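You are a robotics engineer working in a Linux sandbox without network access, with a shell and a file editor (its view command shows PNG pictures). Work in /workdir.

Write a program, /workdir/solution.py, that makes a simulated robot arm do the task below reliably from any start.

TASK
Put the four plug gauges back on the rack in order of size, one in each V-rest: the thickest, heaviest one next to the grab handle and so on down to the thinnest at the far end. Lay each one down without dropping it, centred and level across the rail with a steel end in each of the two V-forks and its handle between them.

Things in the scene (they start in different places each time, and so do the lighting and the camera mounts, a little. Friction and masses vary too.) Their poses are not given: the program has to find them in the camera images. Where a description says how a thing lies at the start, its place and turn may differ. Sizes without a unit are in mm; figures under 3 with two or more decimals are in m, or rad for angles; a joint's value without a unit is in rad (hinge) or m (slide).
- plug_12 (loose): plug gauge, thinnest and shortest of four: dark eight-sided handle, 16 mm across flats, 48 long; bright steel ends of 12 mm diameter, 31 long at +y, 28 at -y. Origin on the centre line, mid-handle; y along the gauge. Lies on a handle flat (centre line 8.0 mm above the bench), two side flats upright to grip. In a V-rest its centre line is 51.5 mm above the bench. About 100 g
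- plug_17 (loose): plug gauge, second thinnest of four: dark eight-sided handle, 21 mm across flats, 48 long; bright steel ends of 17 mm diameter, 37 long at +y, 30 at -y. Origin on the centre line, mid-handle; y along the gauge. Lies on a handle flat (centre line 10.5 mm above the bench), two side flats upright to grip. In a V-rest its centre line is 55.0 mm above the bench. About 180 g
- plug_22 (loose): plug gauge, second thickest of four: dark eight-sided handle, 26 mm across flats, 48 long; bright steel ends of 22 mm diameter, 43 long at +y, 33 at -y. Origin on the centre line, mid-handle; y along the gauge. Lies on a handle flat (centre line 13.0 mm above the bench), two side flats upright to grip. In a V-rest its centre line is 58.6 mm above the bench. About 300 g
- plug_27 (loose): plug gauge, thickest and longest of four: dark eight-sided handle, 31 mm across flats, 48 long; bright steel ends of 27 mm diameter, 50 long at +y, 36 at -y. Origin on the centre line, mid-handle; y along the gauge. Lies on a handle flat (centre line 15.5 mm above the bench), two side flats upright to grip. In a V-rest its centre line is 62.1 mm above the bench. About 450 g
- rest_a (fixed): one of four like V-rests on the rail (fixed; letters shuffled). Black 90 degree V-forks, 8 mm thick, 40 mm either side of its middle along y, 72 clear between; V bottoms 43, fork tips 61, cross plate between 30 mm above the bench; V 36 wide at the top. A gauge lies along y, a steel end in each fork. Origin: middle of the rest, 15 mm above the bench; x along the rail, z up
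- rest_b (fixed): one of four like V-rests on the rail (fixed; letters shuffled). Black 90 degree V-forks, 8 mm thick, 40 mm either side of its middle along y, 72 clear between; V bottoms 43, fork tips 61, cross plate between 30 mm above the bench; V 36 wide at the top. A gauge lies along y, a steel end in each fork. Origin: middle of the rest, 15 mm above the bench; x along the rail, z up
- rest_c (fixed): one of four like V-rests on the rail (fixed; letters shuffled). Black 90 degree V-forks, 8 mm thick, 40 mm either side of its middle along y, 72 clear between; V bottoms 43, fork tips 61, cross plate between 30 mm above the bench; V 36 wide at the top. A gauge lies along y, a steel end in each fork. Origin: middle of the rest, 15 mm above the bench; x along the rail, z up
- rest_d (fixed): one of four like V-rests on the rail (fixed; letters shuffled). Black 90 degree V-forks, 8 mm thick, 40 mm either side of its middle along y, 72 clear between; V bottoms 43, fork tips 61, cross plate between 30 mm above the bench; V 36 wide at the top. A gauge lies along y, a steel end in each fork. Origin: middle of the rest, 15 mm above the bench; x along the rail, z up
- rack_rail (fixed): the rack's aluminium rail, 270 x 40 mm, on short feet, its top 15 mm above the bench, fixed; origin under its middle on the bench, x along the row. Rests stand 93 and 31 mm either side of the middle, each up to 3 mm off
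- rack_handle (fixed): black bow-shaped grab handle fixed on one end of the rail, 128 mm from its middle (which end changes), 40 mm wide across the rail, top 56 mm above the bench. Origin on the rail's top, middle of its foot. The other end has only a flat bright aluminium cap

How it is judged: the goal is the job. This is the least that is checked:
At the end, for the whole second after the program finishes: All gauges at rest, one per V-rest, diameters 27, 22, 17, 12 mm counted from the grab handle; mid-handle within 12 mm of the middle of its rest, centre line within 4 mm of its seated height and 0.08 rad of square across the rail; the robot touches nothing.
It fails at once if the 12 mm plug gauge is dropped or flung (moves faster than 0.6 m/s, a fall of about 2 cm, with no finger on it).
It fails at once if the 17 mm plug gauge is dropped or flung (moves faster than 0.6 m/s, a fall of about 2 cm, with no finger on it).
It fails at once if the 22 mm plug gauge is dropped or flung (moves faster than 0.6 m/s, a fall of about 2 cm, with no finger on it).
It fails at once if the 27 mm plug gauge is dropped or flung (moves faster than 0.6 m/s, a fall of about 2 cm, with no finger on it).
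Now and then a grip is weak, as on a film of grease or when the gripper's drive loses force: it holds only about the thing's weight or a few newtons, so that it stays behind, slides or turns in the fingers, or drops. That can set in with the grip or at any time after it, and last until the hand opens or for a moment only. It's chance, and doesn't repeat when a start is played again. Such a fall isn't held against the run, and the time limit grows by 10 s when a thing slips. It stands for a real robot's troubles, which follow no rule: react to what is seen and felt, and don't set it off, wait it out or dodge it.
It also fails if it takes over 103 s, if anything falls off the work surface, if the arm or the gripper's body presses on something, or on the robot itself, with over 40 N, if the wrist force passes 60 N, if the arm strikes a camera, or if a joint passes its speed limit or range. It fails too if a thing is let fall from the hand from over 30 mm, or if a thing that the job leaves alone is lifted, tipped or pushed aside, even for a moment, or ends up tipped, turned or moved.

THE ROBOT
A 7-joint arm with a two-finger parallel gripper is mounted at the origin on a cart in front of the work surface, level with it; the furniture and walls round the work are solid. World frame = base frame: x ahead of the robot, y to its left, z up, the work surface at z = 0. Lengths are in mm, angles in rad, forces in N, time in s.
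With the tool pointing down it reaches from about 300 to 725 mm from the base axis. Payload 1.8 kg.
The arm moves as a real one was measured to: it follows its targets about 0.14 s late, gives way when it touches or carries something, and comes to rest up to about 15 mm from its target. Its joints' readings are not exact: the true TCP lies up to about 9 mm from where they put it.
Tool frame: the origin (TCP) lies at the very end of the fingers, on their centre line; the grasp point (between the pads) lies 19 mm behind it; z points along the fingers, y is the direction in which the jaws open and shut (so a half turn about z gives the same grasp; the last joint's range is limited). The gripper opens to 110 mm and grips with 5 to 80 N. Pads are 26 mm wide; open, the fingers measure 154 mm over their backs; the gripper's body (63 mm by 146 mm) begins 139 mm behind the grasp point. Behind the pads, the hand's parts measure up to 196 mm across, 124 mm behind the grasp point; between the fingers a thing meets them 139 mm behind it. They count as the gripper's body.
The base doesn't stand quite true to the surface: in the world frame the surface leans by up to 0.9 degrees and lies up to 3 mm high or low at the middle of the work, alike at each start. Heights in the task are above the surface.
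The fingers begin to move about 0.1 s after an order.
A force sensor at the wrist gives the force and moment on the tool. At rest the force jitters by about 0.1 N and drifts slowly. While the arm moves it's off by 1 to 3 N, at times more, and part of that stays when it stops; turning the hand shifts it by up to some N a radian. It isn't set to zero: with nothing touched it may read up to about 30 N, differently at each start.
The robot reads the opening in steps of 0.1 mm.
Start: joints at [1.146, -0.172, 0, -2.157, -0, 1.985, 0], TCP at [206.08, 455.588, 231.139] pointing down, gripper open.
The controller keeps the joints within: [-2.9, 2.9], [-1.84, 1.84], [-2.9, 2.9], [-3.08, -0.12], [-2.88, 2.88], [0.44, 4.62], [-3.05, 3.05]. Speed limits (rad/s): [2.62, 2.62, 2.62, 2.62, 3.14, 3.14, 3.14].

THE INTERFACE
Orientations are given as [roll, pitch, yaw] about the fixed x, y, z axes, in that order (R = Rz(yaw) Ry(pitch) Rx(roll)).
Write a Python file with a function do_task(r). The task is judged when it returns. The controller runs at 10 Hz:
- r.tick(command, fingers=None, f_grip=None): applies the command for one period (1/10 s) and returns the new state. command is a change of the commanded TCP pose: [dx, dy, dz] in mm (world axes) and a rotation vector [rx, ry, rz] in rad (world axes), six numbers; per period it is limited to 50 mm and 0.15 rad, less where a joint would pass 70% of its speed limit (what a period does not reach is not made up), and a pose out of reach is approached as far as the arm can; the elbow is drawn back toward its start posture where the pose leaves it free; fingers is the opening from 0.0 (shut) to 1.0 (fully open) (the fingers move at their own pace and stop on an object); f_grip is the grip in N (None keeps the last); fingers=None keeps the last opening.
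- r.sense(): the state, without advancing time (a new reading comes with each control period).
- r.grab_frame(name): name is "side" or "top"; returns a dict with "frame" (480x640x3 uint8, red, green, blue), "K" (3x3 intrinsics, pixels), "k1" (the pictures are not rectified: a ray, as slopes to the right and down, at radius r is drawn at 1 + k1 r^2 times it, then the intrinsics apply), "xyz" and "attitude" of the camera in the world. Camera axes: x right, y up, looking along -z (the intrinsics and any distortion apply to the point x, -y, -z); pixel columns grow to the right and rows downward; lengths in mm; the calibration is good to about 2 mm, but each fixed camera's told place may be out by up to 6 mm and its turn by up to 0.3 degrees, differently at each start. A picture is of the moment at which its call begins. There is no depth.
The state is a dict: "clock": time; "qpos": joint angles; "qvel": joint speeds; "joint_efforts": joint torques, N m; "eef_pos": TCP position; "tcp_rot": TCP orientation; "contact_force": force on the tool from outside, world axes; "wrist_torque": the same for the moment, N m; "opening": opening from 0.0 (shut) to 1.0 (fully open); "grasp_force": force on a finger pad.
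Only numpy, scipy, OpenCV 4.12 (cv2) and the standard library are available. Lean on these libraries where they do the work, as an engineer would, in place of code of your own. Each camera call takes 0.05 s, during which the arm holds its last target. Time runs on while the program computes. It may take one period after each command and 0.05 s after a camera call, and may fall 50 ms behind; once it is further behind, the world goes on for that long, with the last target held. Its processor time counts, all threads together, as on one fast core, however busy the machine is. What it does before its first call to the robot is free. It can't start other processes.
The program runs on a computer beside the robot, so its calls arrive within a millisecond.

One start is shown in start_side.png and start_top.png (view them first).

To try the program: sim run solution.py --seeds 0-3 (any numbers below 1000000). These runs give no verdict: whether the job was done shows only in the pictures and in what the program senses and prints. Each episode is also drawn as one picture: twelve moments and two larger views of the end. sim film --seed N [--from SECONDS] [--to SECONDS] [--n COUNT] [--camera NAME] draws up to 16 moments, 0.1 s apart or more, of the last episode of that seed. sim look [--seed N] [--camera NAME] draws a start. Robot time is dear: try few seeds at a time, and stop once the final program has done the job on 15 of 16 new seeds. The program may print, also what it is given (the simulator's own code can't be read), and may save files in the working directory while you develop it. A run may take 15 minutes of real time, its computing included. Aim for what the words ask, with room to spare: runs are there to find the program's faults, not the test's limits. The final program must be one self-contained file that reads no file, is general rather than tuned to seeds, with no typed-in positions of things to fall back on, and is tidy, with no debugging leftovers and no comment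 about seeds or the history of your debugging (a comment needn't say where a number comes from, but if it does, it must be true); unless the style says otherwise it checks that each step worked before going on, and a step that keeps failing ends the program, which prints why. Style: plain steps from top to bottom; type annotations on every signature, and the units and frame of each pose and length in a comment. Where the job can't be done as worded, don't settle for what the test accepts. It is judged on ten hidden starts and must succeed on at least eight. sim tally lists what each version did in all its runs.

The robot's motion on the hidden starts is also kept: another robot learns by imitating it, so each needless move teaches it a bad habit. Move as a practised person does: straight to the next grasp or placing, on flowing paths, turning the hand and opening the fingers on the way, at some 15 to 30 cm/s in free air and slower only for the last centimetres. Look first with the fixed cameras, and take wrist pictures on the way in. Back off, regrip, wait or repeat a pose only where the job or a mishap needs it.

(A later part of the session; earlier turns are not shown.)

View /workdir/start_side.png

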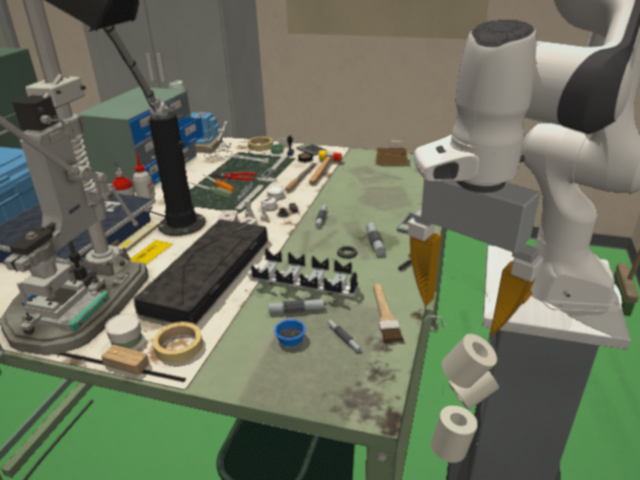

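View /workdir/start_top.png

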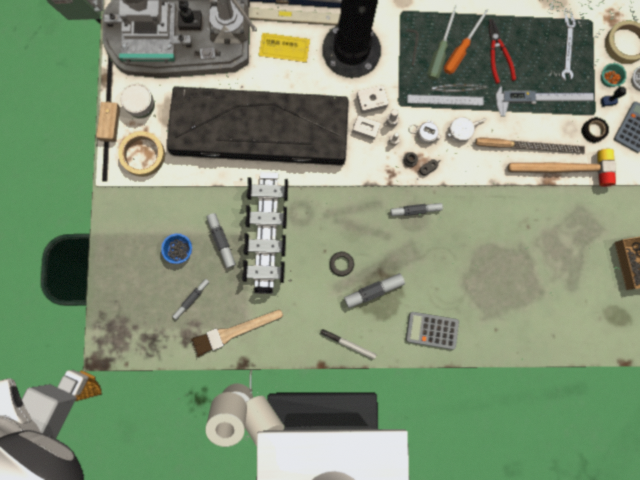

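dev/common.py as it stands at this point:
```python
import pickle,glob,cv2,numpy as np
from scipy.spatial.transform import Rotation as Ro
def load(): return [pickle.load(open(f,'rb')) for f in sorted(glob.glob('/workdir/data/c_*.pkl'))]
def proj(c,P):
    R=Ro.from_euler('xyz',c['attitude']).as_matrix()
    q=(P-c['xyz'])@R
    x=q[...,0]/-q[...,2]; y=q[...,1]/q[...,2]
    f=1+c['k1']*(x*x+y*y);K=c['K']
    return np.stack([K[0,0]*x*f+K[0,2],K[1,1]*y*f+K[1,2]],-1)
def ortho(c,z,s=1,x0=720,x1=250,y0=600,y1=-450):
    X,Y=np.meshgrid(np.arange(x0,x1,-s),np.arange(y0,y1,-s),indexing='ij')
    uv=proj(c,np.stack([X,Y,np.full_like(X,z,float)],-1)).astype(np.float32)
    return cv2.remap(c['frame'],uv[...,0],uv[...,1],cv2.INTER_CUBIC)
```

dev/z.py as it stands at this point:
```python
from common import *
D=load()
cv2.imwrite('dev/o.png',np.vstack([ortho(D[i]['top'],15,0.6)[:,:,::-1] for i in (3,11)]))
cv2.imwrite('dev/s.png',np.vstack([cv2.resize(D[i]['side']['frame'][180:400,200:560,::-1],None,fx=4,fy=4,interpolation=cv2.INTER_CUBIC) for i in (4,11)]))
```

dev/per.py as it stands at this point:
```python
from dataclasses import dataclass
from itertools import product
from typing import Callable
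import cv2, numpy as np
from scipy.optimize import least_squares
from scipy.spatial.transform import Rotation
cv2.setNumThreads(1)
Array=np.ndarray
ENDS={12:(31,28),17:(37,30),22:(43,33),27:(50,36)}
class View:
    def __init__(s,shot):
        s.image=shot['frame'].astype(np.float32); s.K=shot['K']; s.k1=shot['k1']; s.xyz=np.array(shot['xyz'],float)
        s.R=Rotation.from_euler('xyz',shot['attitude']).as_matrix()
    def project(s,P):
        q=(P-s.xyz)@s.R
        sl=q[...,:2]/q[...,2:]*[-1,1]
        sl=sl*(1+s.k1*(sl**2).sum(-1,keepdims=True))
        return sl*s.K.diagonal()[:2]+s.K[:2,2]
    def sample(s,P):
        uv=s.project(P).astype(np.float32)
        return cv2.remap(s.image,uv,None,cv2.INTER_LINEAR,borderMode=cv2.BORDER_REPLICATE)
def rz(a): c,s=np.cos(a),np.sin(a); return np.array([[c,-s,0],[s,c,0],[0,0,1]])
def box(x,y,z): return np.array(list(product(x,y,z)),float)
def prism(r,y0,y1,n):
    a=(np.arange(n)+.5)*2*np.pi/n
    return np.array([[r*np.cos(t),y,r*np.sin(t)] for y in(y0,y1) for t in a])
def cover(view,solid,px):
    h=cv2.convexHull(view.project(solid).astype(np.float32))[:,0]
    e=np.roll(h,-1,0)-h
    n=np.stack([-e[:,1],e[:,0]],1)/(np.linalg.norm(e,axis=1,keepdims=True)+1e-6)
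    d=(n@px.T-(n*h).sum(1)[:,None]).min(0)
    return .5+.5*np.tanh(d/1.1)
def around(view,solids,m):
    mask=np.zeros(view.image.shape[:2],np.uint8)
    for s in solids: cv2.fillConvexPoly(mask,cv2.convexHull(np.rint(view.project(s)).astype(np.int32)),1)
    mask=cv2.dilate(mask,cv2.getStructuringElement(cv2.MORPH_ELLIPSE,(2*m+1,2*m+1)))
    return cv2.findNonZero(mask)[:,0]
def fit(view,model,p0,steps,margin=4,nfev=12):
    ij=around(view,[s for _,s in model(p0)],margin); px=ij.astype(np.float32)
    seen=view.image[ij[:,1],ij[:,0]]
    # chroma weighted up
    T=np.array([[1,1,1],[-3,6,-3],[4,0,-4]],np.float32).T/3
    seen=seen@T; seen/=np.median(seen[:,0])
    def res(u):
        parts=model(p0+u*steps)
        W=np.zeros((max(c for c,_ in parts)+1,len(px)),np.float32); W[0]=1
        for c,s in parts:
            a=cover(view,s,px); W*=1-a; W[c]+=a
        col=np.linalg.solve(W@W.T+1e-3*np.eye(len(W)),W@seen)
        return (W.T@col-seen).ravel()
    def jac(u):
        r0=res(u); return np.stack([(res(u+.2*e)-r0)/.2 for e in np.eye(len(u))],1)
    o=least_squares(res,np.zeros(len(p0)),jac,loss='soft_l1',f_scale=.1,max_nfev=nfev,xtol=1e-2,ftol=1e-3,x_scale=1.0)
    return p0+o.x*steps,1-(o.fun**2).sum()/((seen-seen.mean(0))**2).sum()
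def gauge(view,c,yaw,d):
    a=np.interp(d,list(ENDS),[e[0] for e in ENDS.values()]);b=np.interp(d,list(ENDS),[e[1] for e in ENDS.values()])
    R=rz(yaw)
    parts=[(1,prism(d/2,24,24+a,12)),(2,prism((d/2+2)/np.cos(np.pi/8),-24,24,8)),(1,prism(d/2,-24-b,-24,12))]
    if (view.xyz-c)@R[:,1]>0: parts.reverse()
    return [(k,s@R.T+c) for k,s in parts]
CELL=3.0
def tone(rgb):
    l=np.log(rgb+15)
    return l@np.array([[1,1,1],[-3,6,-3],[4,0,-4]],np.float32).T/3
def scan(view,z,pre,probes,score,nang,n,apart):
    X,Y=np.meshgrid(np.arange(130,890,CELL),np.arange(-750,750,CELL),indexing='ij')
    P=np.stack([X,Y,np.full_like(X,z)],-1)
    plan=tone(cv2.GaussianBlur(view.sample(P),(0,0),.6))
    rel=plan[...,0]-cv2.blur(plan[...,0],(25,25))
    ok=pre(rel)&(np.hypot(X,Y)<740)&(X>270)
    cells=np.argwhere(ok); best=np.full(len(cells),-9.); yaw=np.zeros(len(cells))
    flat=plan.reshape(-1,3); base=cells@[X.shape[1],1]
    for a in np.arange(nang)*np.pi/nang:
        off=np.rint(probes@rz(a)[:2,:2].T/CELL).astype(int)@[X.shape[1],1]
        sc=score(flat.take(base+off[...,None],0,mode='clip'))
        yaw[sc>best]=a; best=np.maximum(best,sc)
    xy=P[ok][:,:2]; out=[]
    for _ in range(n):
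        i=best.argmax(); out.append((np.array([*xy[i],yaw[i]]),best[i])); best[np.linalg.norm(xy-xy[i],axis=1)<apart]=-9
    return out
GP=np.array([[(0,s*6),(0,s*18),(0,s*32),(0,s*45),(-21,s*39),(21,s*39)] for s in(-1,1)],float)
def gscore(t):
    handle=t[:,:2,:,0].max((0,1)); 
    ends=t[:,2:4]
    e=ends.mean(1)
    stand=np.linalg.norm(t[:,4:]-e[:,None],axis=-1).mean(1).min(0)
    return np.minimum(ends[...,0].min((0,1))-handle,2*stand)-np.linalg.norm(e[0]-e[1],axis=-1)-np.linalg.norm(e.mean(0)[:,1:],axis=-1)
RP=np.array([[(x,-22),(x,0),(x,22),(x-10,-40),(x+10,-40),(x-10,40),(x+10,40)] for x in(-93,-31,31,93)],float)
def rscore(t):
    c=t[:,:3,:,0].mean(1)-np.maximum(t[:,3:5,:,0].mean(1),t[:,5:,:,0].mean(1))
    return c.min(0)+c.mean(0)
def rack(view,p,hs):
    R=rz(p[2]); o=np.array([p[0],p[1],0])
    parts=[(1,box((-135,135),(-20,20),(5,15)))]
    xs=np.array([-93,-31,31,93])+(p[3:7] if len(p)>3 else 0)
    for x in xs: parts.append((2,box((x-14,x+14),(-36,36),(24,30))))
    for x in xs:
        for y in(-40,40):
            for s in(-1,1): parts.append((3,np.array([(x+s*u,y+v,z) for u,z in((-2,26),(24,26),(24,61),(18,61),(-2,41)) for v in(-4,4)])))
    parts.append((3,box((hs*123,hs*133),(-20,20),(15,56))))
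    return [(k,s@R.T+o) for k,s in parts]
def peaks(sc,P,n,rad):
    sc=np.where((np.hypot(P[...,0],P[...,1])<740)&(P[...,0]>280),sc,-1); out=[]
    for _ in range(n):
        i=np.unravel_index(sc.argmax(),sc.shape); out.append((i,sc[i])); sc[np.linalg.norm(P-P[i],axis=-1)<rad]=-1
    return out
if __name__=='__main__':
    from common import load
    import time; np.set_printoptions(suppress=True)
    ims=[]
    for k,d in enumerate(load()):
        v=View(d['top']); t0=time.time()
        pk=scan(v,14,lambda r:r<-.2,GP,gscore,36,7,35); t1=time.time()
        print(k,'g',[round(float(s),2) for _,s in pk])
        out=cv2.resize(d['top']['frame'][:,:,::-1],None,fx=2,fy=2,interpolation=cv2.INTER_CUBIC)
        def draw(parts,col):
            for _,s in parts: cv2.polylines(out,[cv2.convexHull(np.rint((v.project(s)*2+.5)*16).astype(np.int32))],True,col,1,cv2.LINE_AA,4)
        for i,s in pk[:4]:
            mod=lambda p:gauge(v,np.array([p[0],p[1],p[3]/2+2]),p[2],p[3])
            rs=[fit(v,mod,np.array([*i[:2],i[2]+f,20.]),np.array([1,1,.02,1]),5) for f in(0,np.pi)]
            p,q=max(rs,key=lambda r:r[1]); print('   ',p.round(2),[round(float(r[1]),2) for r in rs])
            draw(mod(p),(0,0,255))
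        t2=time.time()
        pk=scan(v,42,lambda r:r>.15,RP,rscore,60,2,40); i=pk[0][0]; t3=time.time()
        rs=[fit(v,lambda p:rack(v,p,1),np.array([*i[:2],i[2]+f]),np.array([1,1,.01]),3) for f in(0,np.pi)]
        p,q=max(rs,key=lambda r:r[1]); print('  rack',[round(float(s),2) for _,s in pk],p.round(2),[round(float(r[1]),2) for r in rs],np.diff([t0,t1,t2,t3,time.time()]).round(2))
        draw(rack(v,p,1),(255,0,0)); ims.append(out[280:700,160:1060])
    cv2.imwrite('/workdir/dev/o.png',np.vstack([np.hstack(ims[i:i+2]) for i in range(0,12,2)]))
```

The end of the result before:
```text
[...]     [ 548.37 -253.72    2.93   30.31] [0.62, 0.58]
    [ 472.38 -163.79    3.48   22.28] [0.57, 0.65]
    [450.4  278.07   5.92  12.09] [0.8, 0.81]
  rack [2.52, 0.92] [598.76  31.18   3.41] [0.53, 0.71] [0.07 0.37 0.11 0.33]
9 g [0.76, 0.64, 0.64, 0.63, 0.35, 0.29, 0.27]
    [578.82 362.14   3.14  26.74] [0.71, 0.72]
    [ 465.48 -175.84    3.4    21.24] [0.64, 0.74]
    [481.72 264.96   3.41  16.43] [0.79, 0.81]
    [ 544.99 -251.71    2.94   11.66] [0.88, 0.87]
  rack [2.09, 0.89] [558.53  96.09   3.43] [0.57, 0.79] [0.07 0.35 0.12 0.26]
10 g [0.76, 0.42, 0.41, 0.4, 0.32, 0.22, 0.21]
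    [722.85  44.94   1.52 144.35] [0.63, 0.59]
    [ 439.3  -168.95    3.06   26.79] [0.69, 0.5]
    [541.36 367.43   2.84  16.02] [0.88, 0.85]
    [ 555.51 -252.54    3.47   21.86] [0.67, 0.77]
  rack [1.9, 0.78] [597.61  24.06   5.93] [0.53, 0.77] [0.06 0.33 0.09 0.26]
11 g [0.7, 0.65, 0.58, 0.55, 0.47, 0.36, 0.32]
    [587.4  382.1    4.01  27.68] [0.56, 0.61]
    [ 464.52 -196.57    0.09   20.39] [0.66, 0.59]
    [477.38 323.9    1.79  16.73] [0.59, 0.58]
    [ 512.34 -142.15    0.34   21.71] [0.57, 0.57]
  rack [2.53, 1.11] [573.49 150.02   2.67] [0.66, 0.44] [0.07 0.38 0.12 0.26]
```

```bash
cd /workdir; python3 - <<'E'
s=open('dev/per.py').read()
s=s.replace("""        return (W.T@col-seen).ravel()
""","""        err=W.T@col-seen
        lit=np.outer(W[0],col[0])
        shade=np.clip((err*lit).sum(1)/((lit*lit).sum(1)+.05),0,.6)
        err-=SH*shade[:,None]*lit
        return err.ravel()
""").replace("CELL=3.0","CELL=3.0\nimport os;SH=float(os.environ.get('SH',.8))")
s=s.replace("(-21,s*39),(21,s*39)]","(-21,s*39),(21,s*39),(-23,s*12),(23,s*12)]").replace("t[:,4:]-e","t[:,4:6]-e")
s=s.replace("    return np.minimum(ends[...,0].min((0,1))-handle,2*stand)","    free=t[:,6:,:,0].mean(0).min(0)-handle\n    return np.minimum(np.minimum(ends[...,0].min((0,1))-handle,2*stand),3*free+.3)")
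s=s.replace("""        pk=scan(v,14,lambda r:r<-.2,GP,gscore,36,7,35);""","""        rk=scan(v,42,lambda r:r>.15,RP,rscore,60,1,40)[0][0]
        pk=[(i,s) for i,s in scan(v,14,lambda r:r<-.2,GP,gscore,36,16,35) if np.any(abs((i[:2]-rk[:2])@rz(rk[2])[:2,:2])>[150,55])][:7];""")
open('dev/per.py','w').write(s)
E
OMP_NUM_THREADS=1 python3 dev/per.py
```

```text
0 g [0.44, 0.37, 0.32, 0.32, 0.23, 0.22, -0.03]
    [742.21   5.51   0.14  26.07] [0.74, 0.7]
    [518.88 445.24   1.02  15.13] [0.9, 0.86]
    [480.8  283.74   0.36  20.3 ] [0.88, 0.83]
    [ 551.03 -311.67    3.4    11.02] [0.9, 0.91]
  rack [2.03, 1.16] [560.36  60.41   0.45] [0.76, 0.56] [0.19 0.45 0.11 0.33]
1 g [0.52, 0.52, 0.51, 0.43, 0.17, 0.1, 0.05]
    [549.66 -73.98   3.66  20.61] [0.83, 0.9]
    [ 549.16 -354.53    3.29   15.84] [0.86, 0.91]
    [557.78 291.61   0.83   9.95] [0.84, 0.82]
    [466.98 470.63   4.97  22.7 ] [0.76, 0.8]
  rack [2.09, 1.23] [556.85  86.78   2.66] [0.83, 0.61] [0.19 0.41 0.11 0.29]
2 g [0.52, 0.49, 0.48, 0.26, 0.24, 0.03, -0.01]
    [ 584.63 -248.2     3.27   20.42] [0.83, 0.88]
    [ 446.98 -152.75    3.56   11.63] [0.79, 0.82]
    [575.97 378.16   2.95  23.6 ] [0.83, 0.82]
    [487.95 280.15   3.25  14.82] [0.87, 0.87]
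  rack [2.39, 1.09] [560.9   30.38   2.73] [0.75, 0.49] [0.21 0.4  0.11 0.22]
3 g [0.51, 0.48, 0.48, 0.25, 0.16, 0.09, -0.01]
    [ 478.07 -199.24    3.94   15.69] [0.85, 0.9]
    [501.07 452.55   0.61   9.94] [0.9, 0.89]
    [ 619.47 -218.28    3.82   25.18] [0.75, 0.87]
    [391.87 275.59   5.61  20.  ] [0.76, 0.82]
  rack [1.92, 0.91] [555.42  68.46   0.08] [0.75, 0.57] [0.17 0.3  0.09 0.19]
4 g [0.52, 0.52, 0.52, 0.42, 0.38, 0.15, 0.11]
    [584.03 200.55   4.55  15.74] [0.83, 0.88]
    [536.46 -66.35   1.99  19.82] [0.82, 0.81]
    [451.59 424.18   5.47  23.44] [0.74, 0.85]
    [ 608.41 -211.19    5.62   10.85] [0.89, 0.89]
  rack [2.63, 1.14] [562.92  94.19   2.92] [0.79, 0.55] [0.14 0.3  0.1  0.19]
5 g [0.59, 0.58, 0.52, 0.44, 0.4, 0.05, 0.03]
    [ 454.91 -158.97    2.74   25.14] [0.82, 0.71]
    [ 549.37 -230.82    3.46   20.43] [0.78, 0.88]
    [454.42 272.85   3.35  14.86] [0.88, 0.9]
    [527.8  373.5    0.09  10.34] [0.91, 0.91]
  rack [2.52, 0.99] [591.6   51.59   2.72] [0.78, 0.59] [0.16 0.28 0.09 0.25]
6 g [0.6, 0.51, 0.45, 0.45, 0.12, 0.09, 0.0]
    [413.29 435.06   4.99  14.72] [0.81, 0.86]
    [ 523.28 -191.52    1.28   24.51] [0.87, 0.82]
    [ 661.85 -249.74    3.52   19.53] [0.62, 0.64]
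    [501.04 227.64   5.29   9.91] [0.89, 0.92]
  rack [1.58, 0.7] [549.39 -43.23   6.16] [0.67, 0.8] [0.15 0.31 0.1  0.26]
7 g [0.46, 0.46, 0.27, 0.26, 0.13, 0.11, -0.02]
    [507.78 380.16   0.69  14.71] [0.88, 0.86]
    [ 564.12 -187.78    5.59   24.45] [0.78, 0.81]
    [543.26 270.63   1.71  11.03] [0.84, 0.83]
    [ 456.85 -108.51    3.46   20.22] [0.74, 0.81]
  rack [2.34, 0.87] [566.53  59.51   6.01] [0.56, 0.77] [0.15 0.32 0.1  0.19]
8 g [0.63, 0.58, 0.56, 0.53, 0.2, 0.2, 0.04]
    [533.31 390.96   2.7   14.73] [0.9, 0.89]
    [ 551.81 -255.93    2.93   23.49] [0.8, 0.74]
    [ 473.67 -164.09    3.48   20.11] [0.74, 0.82]
    [451.29 277.92   5.92   9.94] [0.91, 0.91]
  rack [2.52, 0.92] [598.93  31.15   3.41] [0.6, 0.77] [0.17 0.3  0.1  0.24]
9 g [0.76, 0.64, 0.64, 0.63, 0.23, 0.07, 0.02]
    [580.07 362.64   3.14  24.06] [0.82, 0.85]
    [ 465.61 -176.45    3.4    20.05] [0.76, 0.86]
    [482.47 265.1    3.4   14.57] [0.89, 0.91]
    [ 545.49 -252.26    2.93   10.24] [0.94, 0.92]
  rack [2.09, 0.89] [558.69  96.21   3.43] [0.61, 0.82] [0.16 0.29 0.1  0.21]
10 g [0.42, 0.41, 0.4, 0.32, 0.18, 0.11, -0.07]
    [ 439.11 -170.12    3.06   25.24] [0.81, 0.66]
    [541.42 367.56   2.84  15.12] [0.93, 0.91]
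    [ 555.69 -254.      3.47   20.14] [0.77, 0.87]
    [453.63 287.61   3.26  10.2 ] [0.93, 0.93]
  rack [1.9, 0.78] [597.59  23.98   5.93] [0.59, 0.82] [0.15 0.33 0.08 0.28]
11 g [0.58, 0.55, 0.45, 0.44, 0.33, 0.23, 0.14]
    [477.   325.8    1.8   14.07] [0.84, 0.84]
    [ 518.87 -141.3     3.46   10.34] [0.8, 0.81]
    [593.15 388.2    0.85  17.68] [0.75, 0.75]
    [ 465.83 -196.42    0.09   19.17] [0.81, 0.75]
  rack [2.53, 1.11] [573.69 149.81   2.67] [0.71, 0.51] [0.18 0.37 0.11 0.26]
```

```bash
cd /workdir; cat > dev/z.py <<'E'
from common import *
D=load()
o=[]
for i in (0,2,6,7,10,11):
    l=np.log(ortho(D[i]['top'],15,1.2,x0=700,x1=330).astype(float)+5)
    o.append(np.hstack([np.clip(128+f,0,255).astype(np.uint8) for f in (500*(l[...,1]-l[...,2]),500*(l[...,1]-l[...,0]))]))
cv2.imwrite('dev/o.png',np.vstack(o))
E
python3 dev/z.py
```

View /workdir/dev/o.png

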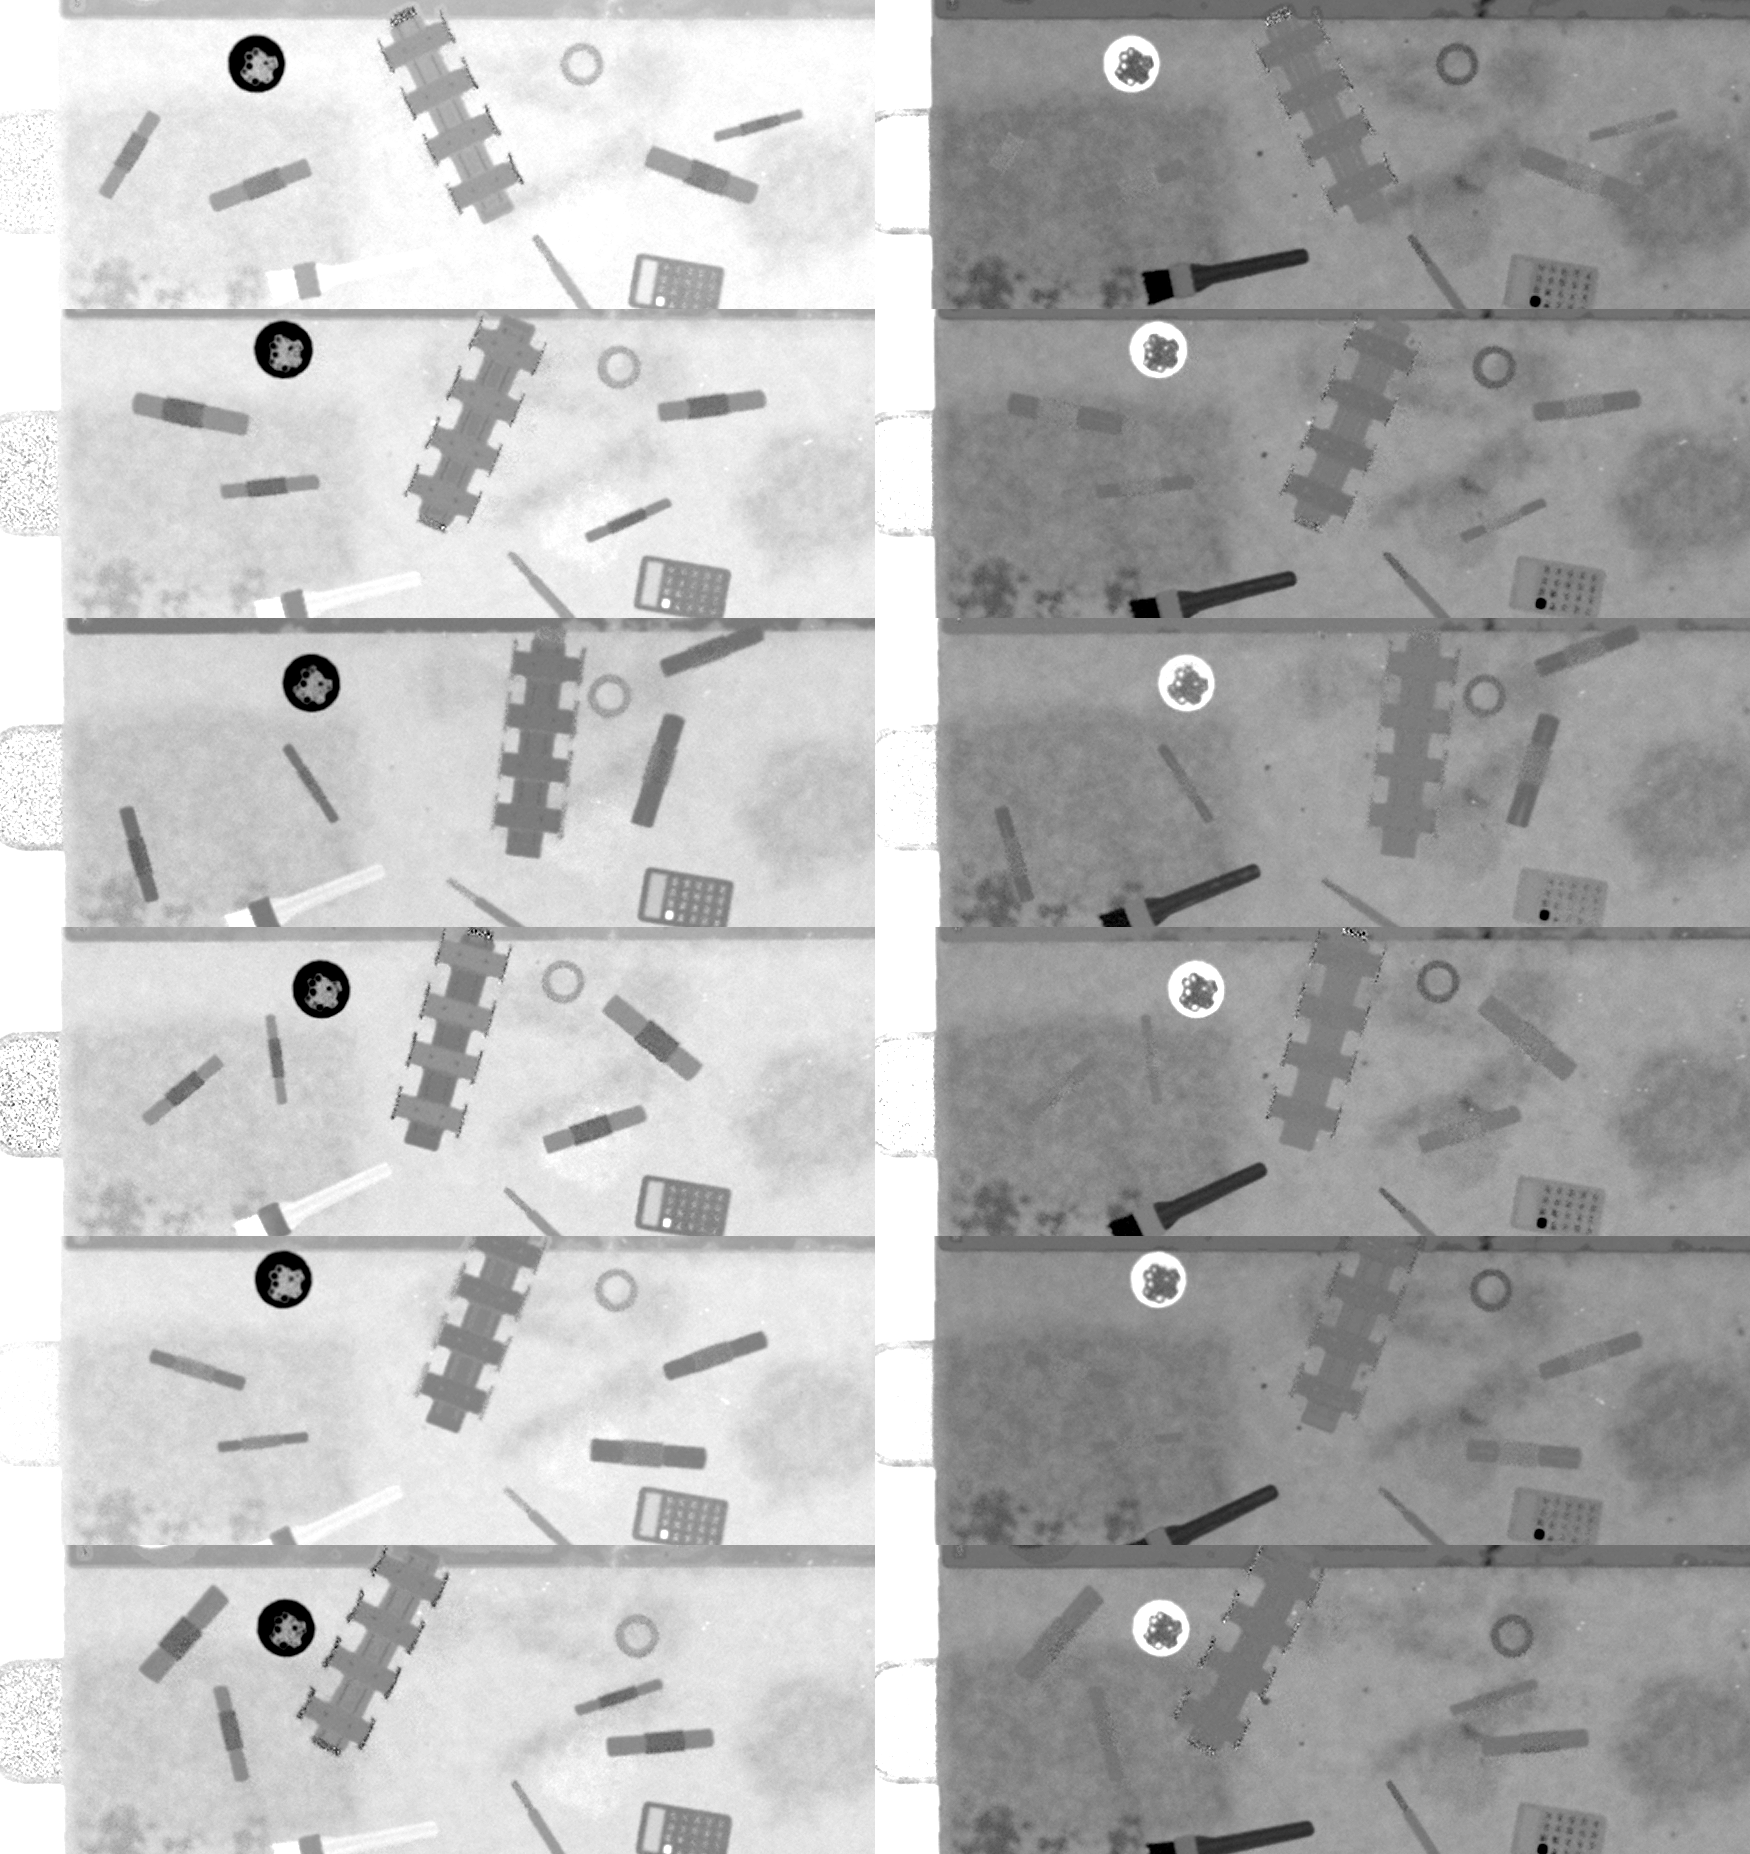

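```bash
cd /workdir; python3 - <<'E'
s=open('dev/per.py').read()
a=s.index("    # chroma weighted"); b=s.index("    def res(u)")
s=s[:a]+"    seen=tone(seen)*wt\n"+s[b:]
s=s.replace("margin=4,nfev=12","margin=4,nfev=12,wt=(1,1)")
a=s.index("        lit=np"); b=s.index("        return err.ravel")
s=s[:a]+s[b:]
s=s.replace("    return l@np.array([[1,1,1],[-3,6,-3],[4,0,-4]],np.float32).T/3","    return l@np.array([[1/3,1/3,1/3],[0,3,-3]],np.float32).T")
a=s.index("def gscore"); b=s.index("RP=")
s=s[:a]+'''def gscore(t):
    L,G=t[...,0],t[...,1]
    contrast=L[:,2:4].min((0,1))-L[:,:2].max((0,1))
    stand=np.minimum(G[:,4:6].mean(1)-G[:,2:4].mean(1),G[:,6:].mean(1)-G[:,:2].mean(1))
    return np.minimum(contrast,.5)+np.minimum(stand.mean(0),.5)+np.minimum(stand.min(0),.3)-G[:,:4].std((0,1))*2-L[:,2:4].std((0,1))
'''+s[b:]
s=s.replace("np.array([1,1,.02,1]),5)","np.array([1,1,.02,1]),6,wt=(.35,1))")
open('dev/per.py','w').write(s)
E
OMP_NUM_THREADS=1 python3 dev/per.py
```

```text
Traceback (most recent call last):
  File "/workdir/dev/per.py", line 112, in <module>
    rk=scan(v,42,lambda r:r>.15,RP,rscore,60,1,40)[0][0]
       ~~~~^^^^^^^^^^^^^^^^^^^^^^^^^^^^^^^^^^^^^^^
  File "/workdir/dev/per.py", line 72, in scan
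    flat=plan.reshape(-1,3); base=cells@[X.shape[1],1]
ValueError: cannot reshape array of size 254000 into shape (3)
```

```bash
cd /workdir; sed -i 's/plan.reshape(-1,3)/plan.reshape(-1,2)/' dev/per.py; OMP_NUM_THREADS=1 python3 dev/per.py
```

```text
0 g [1.05, 1.02, 1.01, 0.98, 0.67, 0.6, 0.58]
    [ 551.23 -312.54    0.27   10.48] [0.94, 0.93]
    [479.97 283.66   0.37  21.49] [0.94, 0.88]
    [518.2  444.49   1.02  16.43] [0.93, 0.89]
    [ 487.42 -247.05    5.93   26.72] [0.83, 0.89]
  rack [2.03, 1.16] [560.57  60.61   0.45] [0.73, 0.51] [0.14 0.4  0.08 0.23]
1 g [1.2, 1.16, 1.11, 1.05, 1.02, 0.63, 0.61]
    [549.31 -74.46   3.66  21.7 ] [0.9, 0.95]
    [ 548.87 -354.56    3.29   16.44] [0.91, 0.94]
    [556.39 290.93   0.82  11.96] [0.88, 0.87]
    [467.26 467.5    4.97  26.94] [0.75, 0.85]
  rack [2.09, 1.23] [556.53  86.64   2.66] [0.79, 0.56] [0.14 0.26 0.05 0.12]
2 g [1.11, 1.08, 0.98, 0.88, 0.62, 0.59, 0.56]
    [ 446.95 -153.16    3.56   11.17] [0.92, 0.93]
    [ 583.97 -248.22    3.27   21.57] [0.87, 0.94]
    [575.49 377.73   2.95  26.08] [0.92, 0.86]
    [487.2  280.24   3.25  16.13] [0.9, 0.92]
  rack [2.39, 1.09] [560.77  30.41   2.73] [0.72, 0.46] [0.1  0.2  0.06 0.08]
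3 g [1.26, 1.24, 1.13, 1.02, 0.68, 0.63, 0.59]
    [ 478.31 -199.15    3.95   16.1 ] [0.92, 0.95]
    [ 619.27 -217.86    3.82   26.37] [0.87, 0.94]
    [498.99 454.33   3.75  10.79] [0.88, 0.92]
    [392.6  275.25   5.61  21.6 ] [0.87, 0.91]
  rack [1.92, 0.91] [555.44  68.37   0.08] [0.76, 0.54] [0.08 0.22 0.06 0.16]
4 g [1.28, 1.25, 1.24, 1.21, 0.53, 0.49, 0.42]
    [584.15 200.4    4.55  15.57] [0.89, 0.92]
    [536.33 -65.74   1.99  21.29] [0.91, 0.88]
    [451.86 423.28   5.47  26.16] [0.86, 0.93]
    [ 608.08 -211.      5.62   10.76] [0.92, 0.92]
  rack [2.63, 1.14] [562.77  94.26   2.92] [0.77, 0.55] [0.11 0.29 0.08 0.16]
5 g [1.18, 1.17, 1.08, 1.07, 0.51, 0.42, 0.38]
    [ 549.   -230.37    3.46   21.36] [0.9, 0.95]
    [ 454.82 -158.36    2.74   26.53] [0.93, 0.86]
    [454.03 272.73   3.35  16.24] [0.92, 0.95]
    [527.41 374.66   3.23  10.85] [0.94, 0.94]
  rack [2.52, 0.99] [591.33  51.54   2.72] [0.75, 0.54] [0.11 0.34 0.08 0.22]
6 g [1.24, 1.16, 1.15, 1.14, 0.6, 0.59, 0.47]
    [ 523.56 -191.06    1.28   26.13] [0.93, 0.9]
    [413.58 434.29   4.99  15.94] [0.86, 0.9]
    [ 665.12 -259.21    0.39   22.38] [0.68, 0.64]
    [501.29 227.67   5.29  10.77] [0.93, 0.94]
  rack [1.58, 0.7] [549.22 -43.22   6.16] [0.65, 0.8] [0.11 0.34 0.08 0.19]
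7 g [0.99, 0.94, 0.87, 0.84, 0.61, 0.58, 0.57]
    [ 563.18 -186.92    5.6    26.48] [0.77, 0.9]
    [ 456.91 -108.33    3.46   21.68] [0.87, 0.94]
    [507.08 379.49   0.69  15.88] [0.91, 0.88]
    [543.38 270.09   1.71  10.66] [0.91, 0.9]
  rack [2.34, 0.87] [566.66  59.47   6.01] [0.53, 0.77] [0.09 0.22 0.09 0.22]
8 g [1.1, 1.08, 0.97, 0.96, 0.56, 0.49, 0.44]
    [ 473.08 -164.04    3.48   21.63] [0.88, 0.93]
    [ 550.33 -255.6     2.92   26.37] [0.9, 0.8]
    [451.25 279.19   2.78  10.78] [0.94, 0.94]
    [532.61 390.91   2.7   16.2 ] [0.93, 0.91]
  rack [2.52, 0.92] [598.23  31.02   3.41] [0.53, 0.73] [0.12 0.36 0.07 0.17]
9 g [1.26, 1.23, 1.23, 1.22, 0.41, 0.39, 0.34]
    [ 465.58 -176.18    3.4    21.27] [0.91, 0.95]
    [ 545.23 -252.4     2.94   10.14] [0.94, 0.94]
    [579.2  362.42   3.14  26.17] [0.86, 0.91]
    [481.86 265.14   3.41  16.13] [0.91, 0.94]
  rack [2.09, 0.89] [558.37  96.01   3.43] [0.61, 0.81] [0.11 0.31 0.08 0.25]
10 g [1.21, 1.12, 1.03, 1.0, 0.71, 0.64, 0.59]
    [ 555.52 -253.09    3.47   21.31] [0.92, 0.96]
    [ 439.08 -169.9     3.06   26.59] [0.94, 0.9]
    [541.41 367.47   2.84  16.37] [0.96, 0.94]
    [453.64 287.56   3.26  11.06] [0.95, 0.95]
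  rack [1.9, 0.78] [597.89  23.98   5.93] [0.6, 0.81] [0.13 0.33 0.07 0.3 ]
11 g [1.1, 1.0, 1.0, 0.98, 0.66, 0.58, 0.53]
    [ 464.08 -196.53    0.09   21.49] [0.92, 0.86]
    [587.87 383.41   4.    26.23] [0.74, 0.84]
    [ 518.04 -141.6     3.46   12.  ] [0.85, 0.86]
    [477.48 324.32   1.8   16.39] [0.89, 0.86]
  rack [2.53, 1.11] [573.53 150.21   2.67] [0.72, 0.5] [0.13 0.32 0.09 0.34]
```

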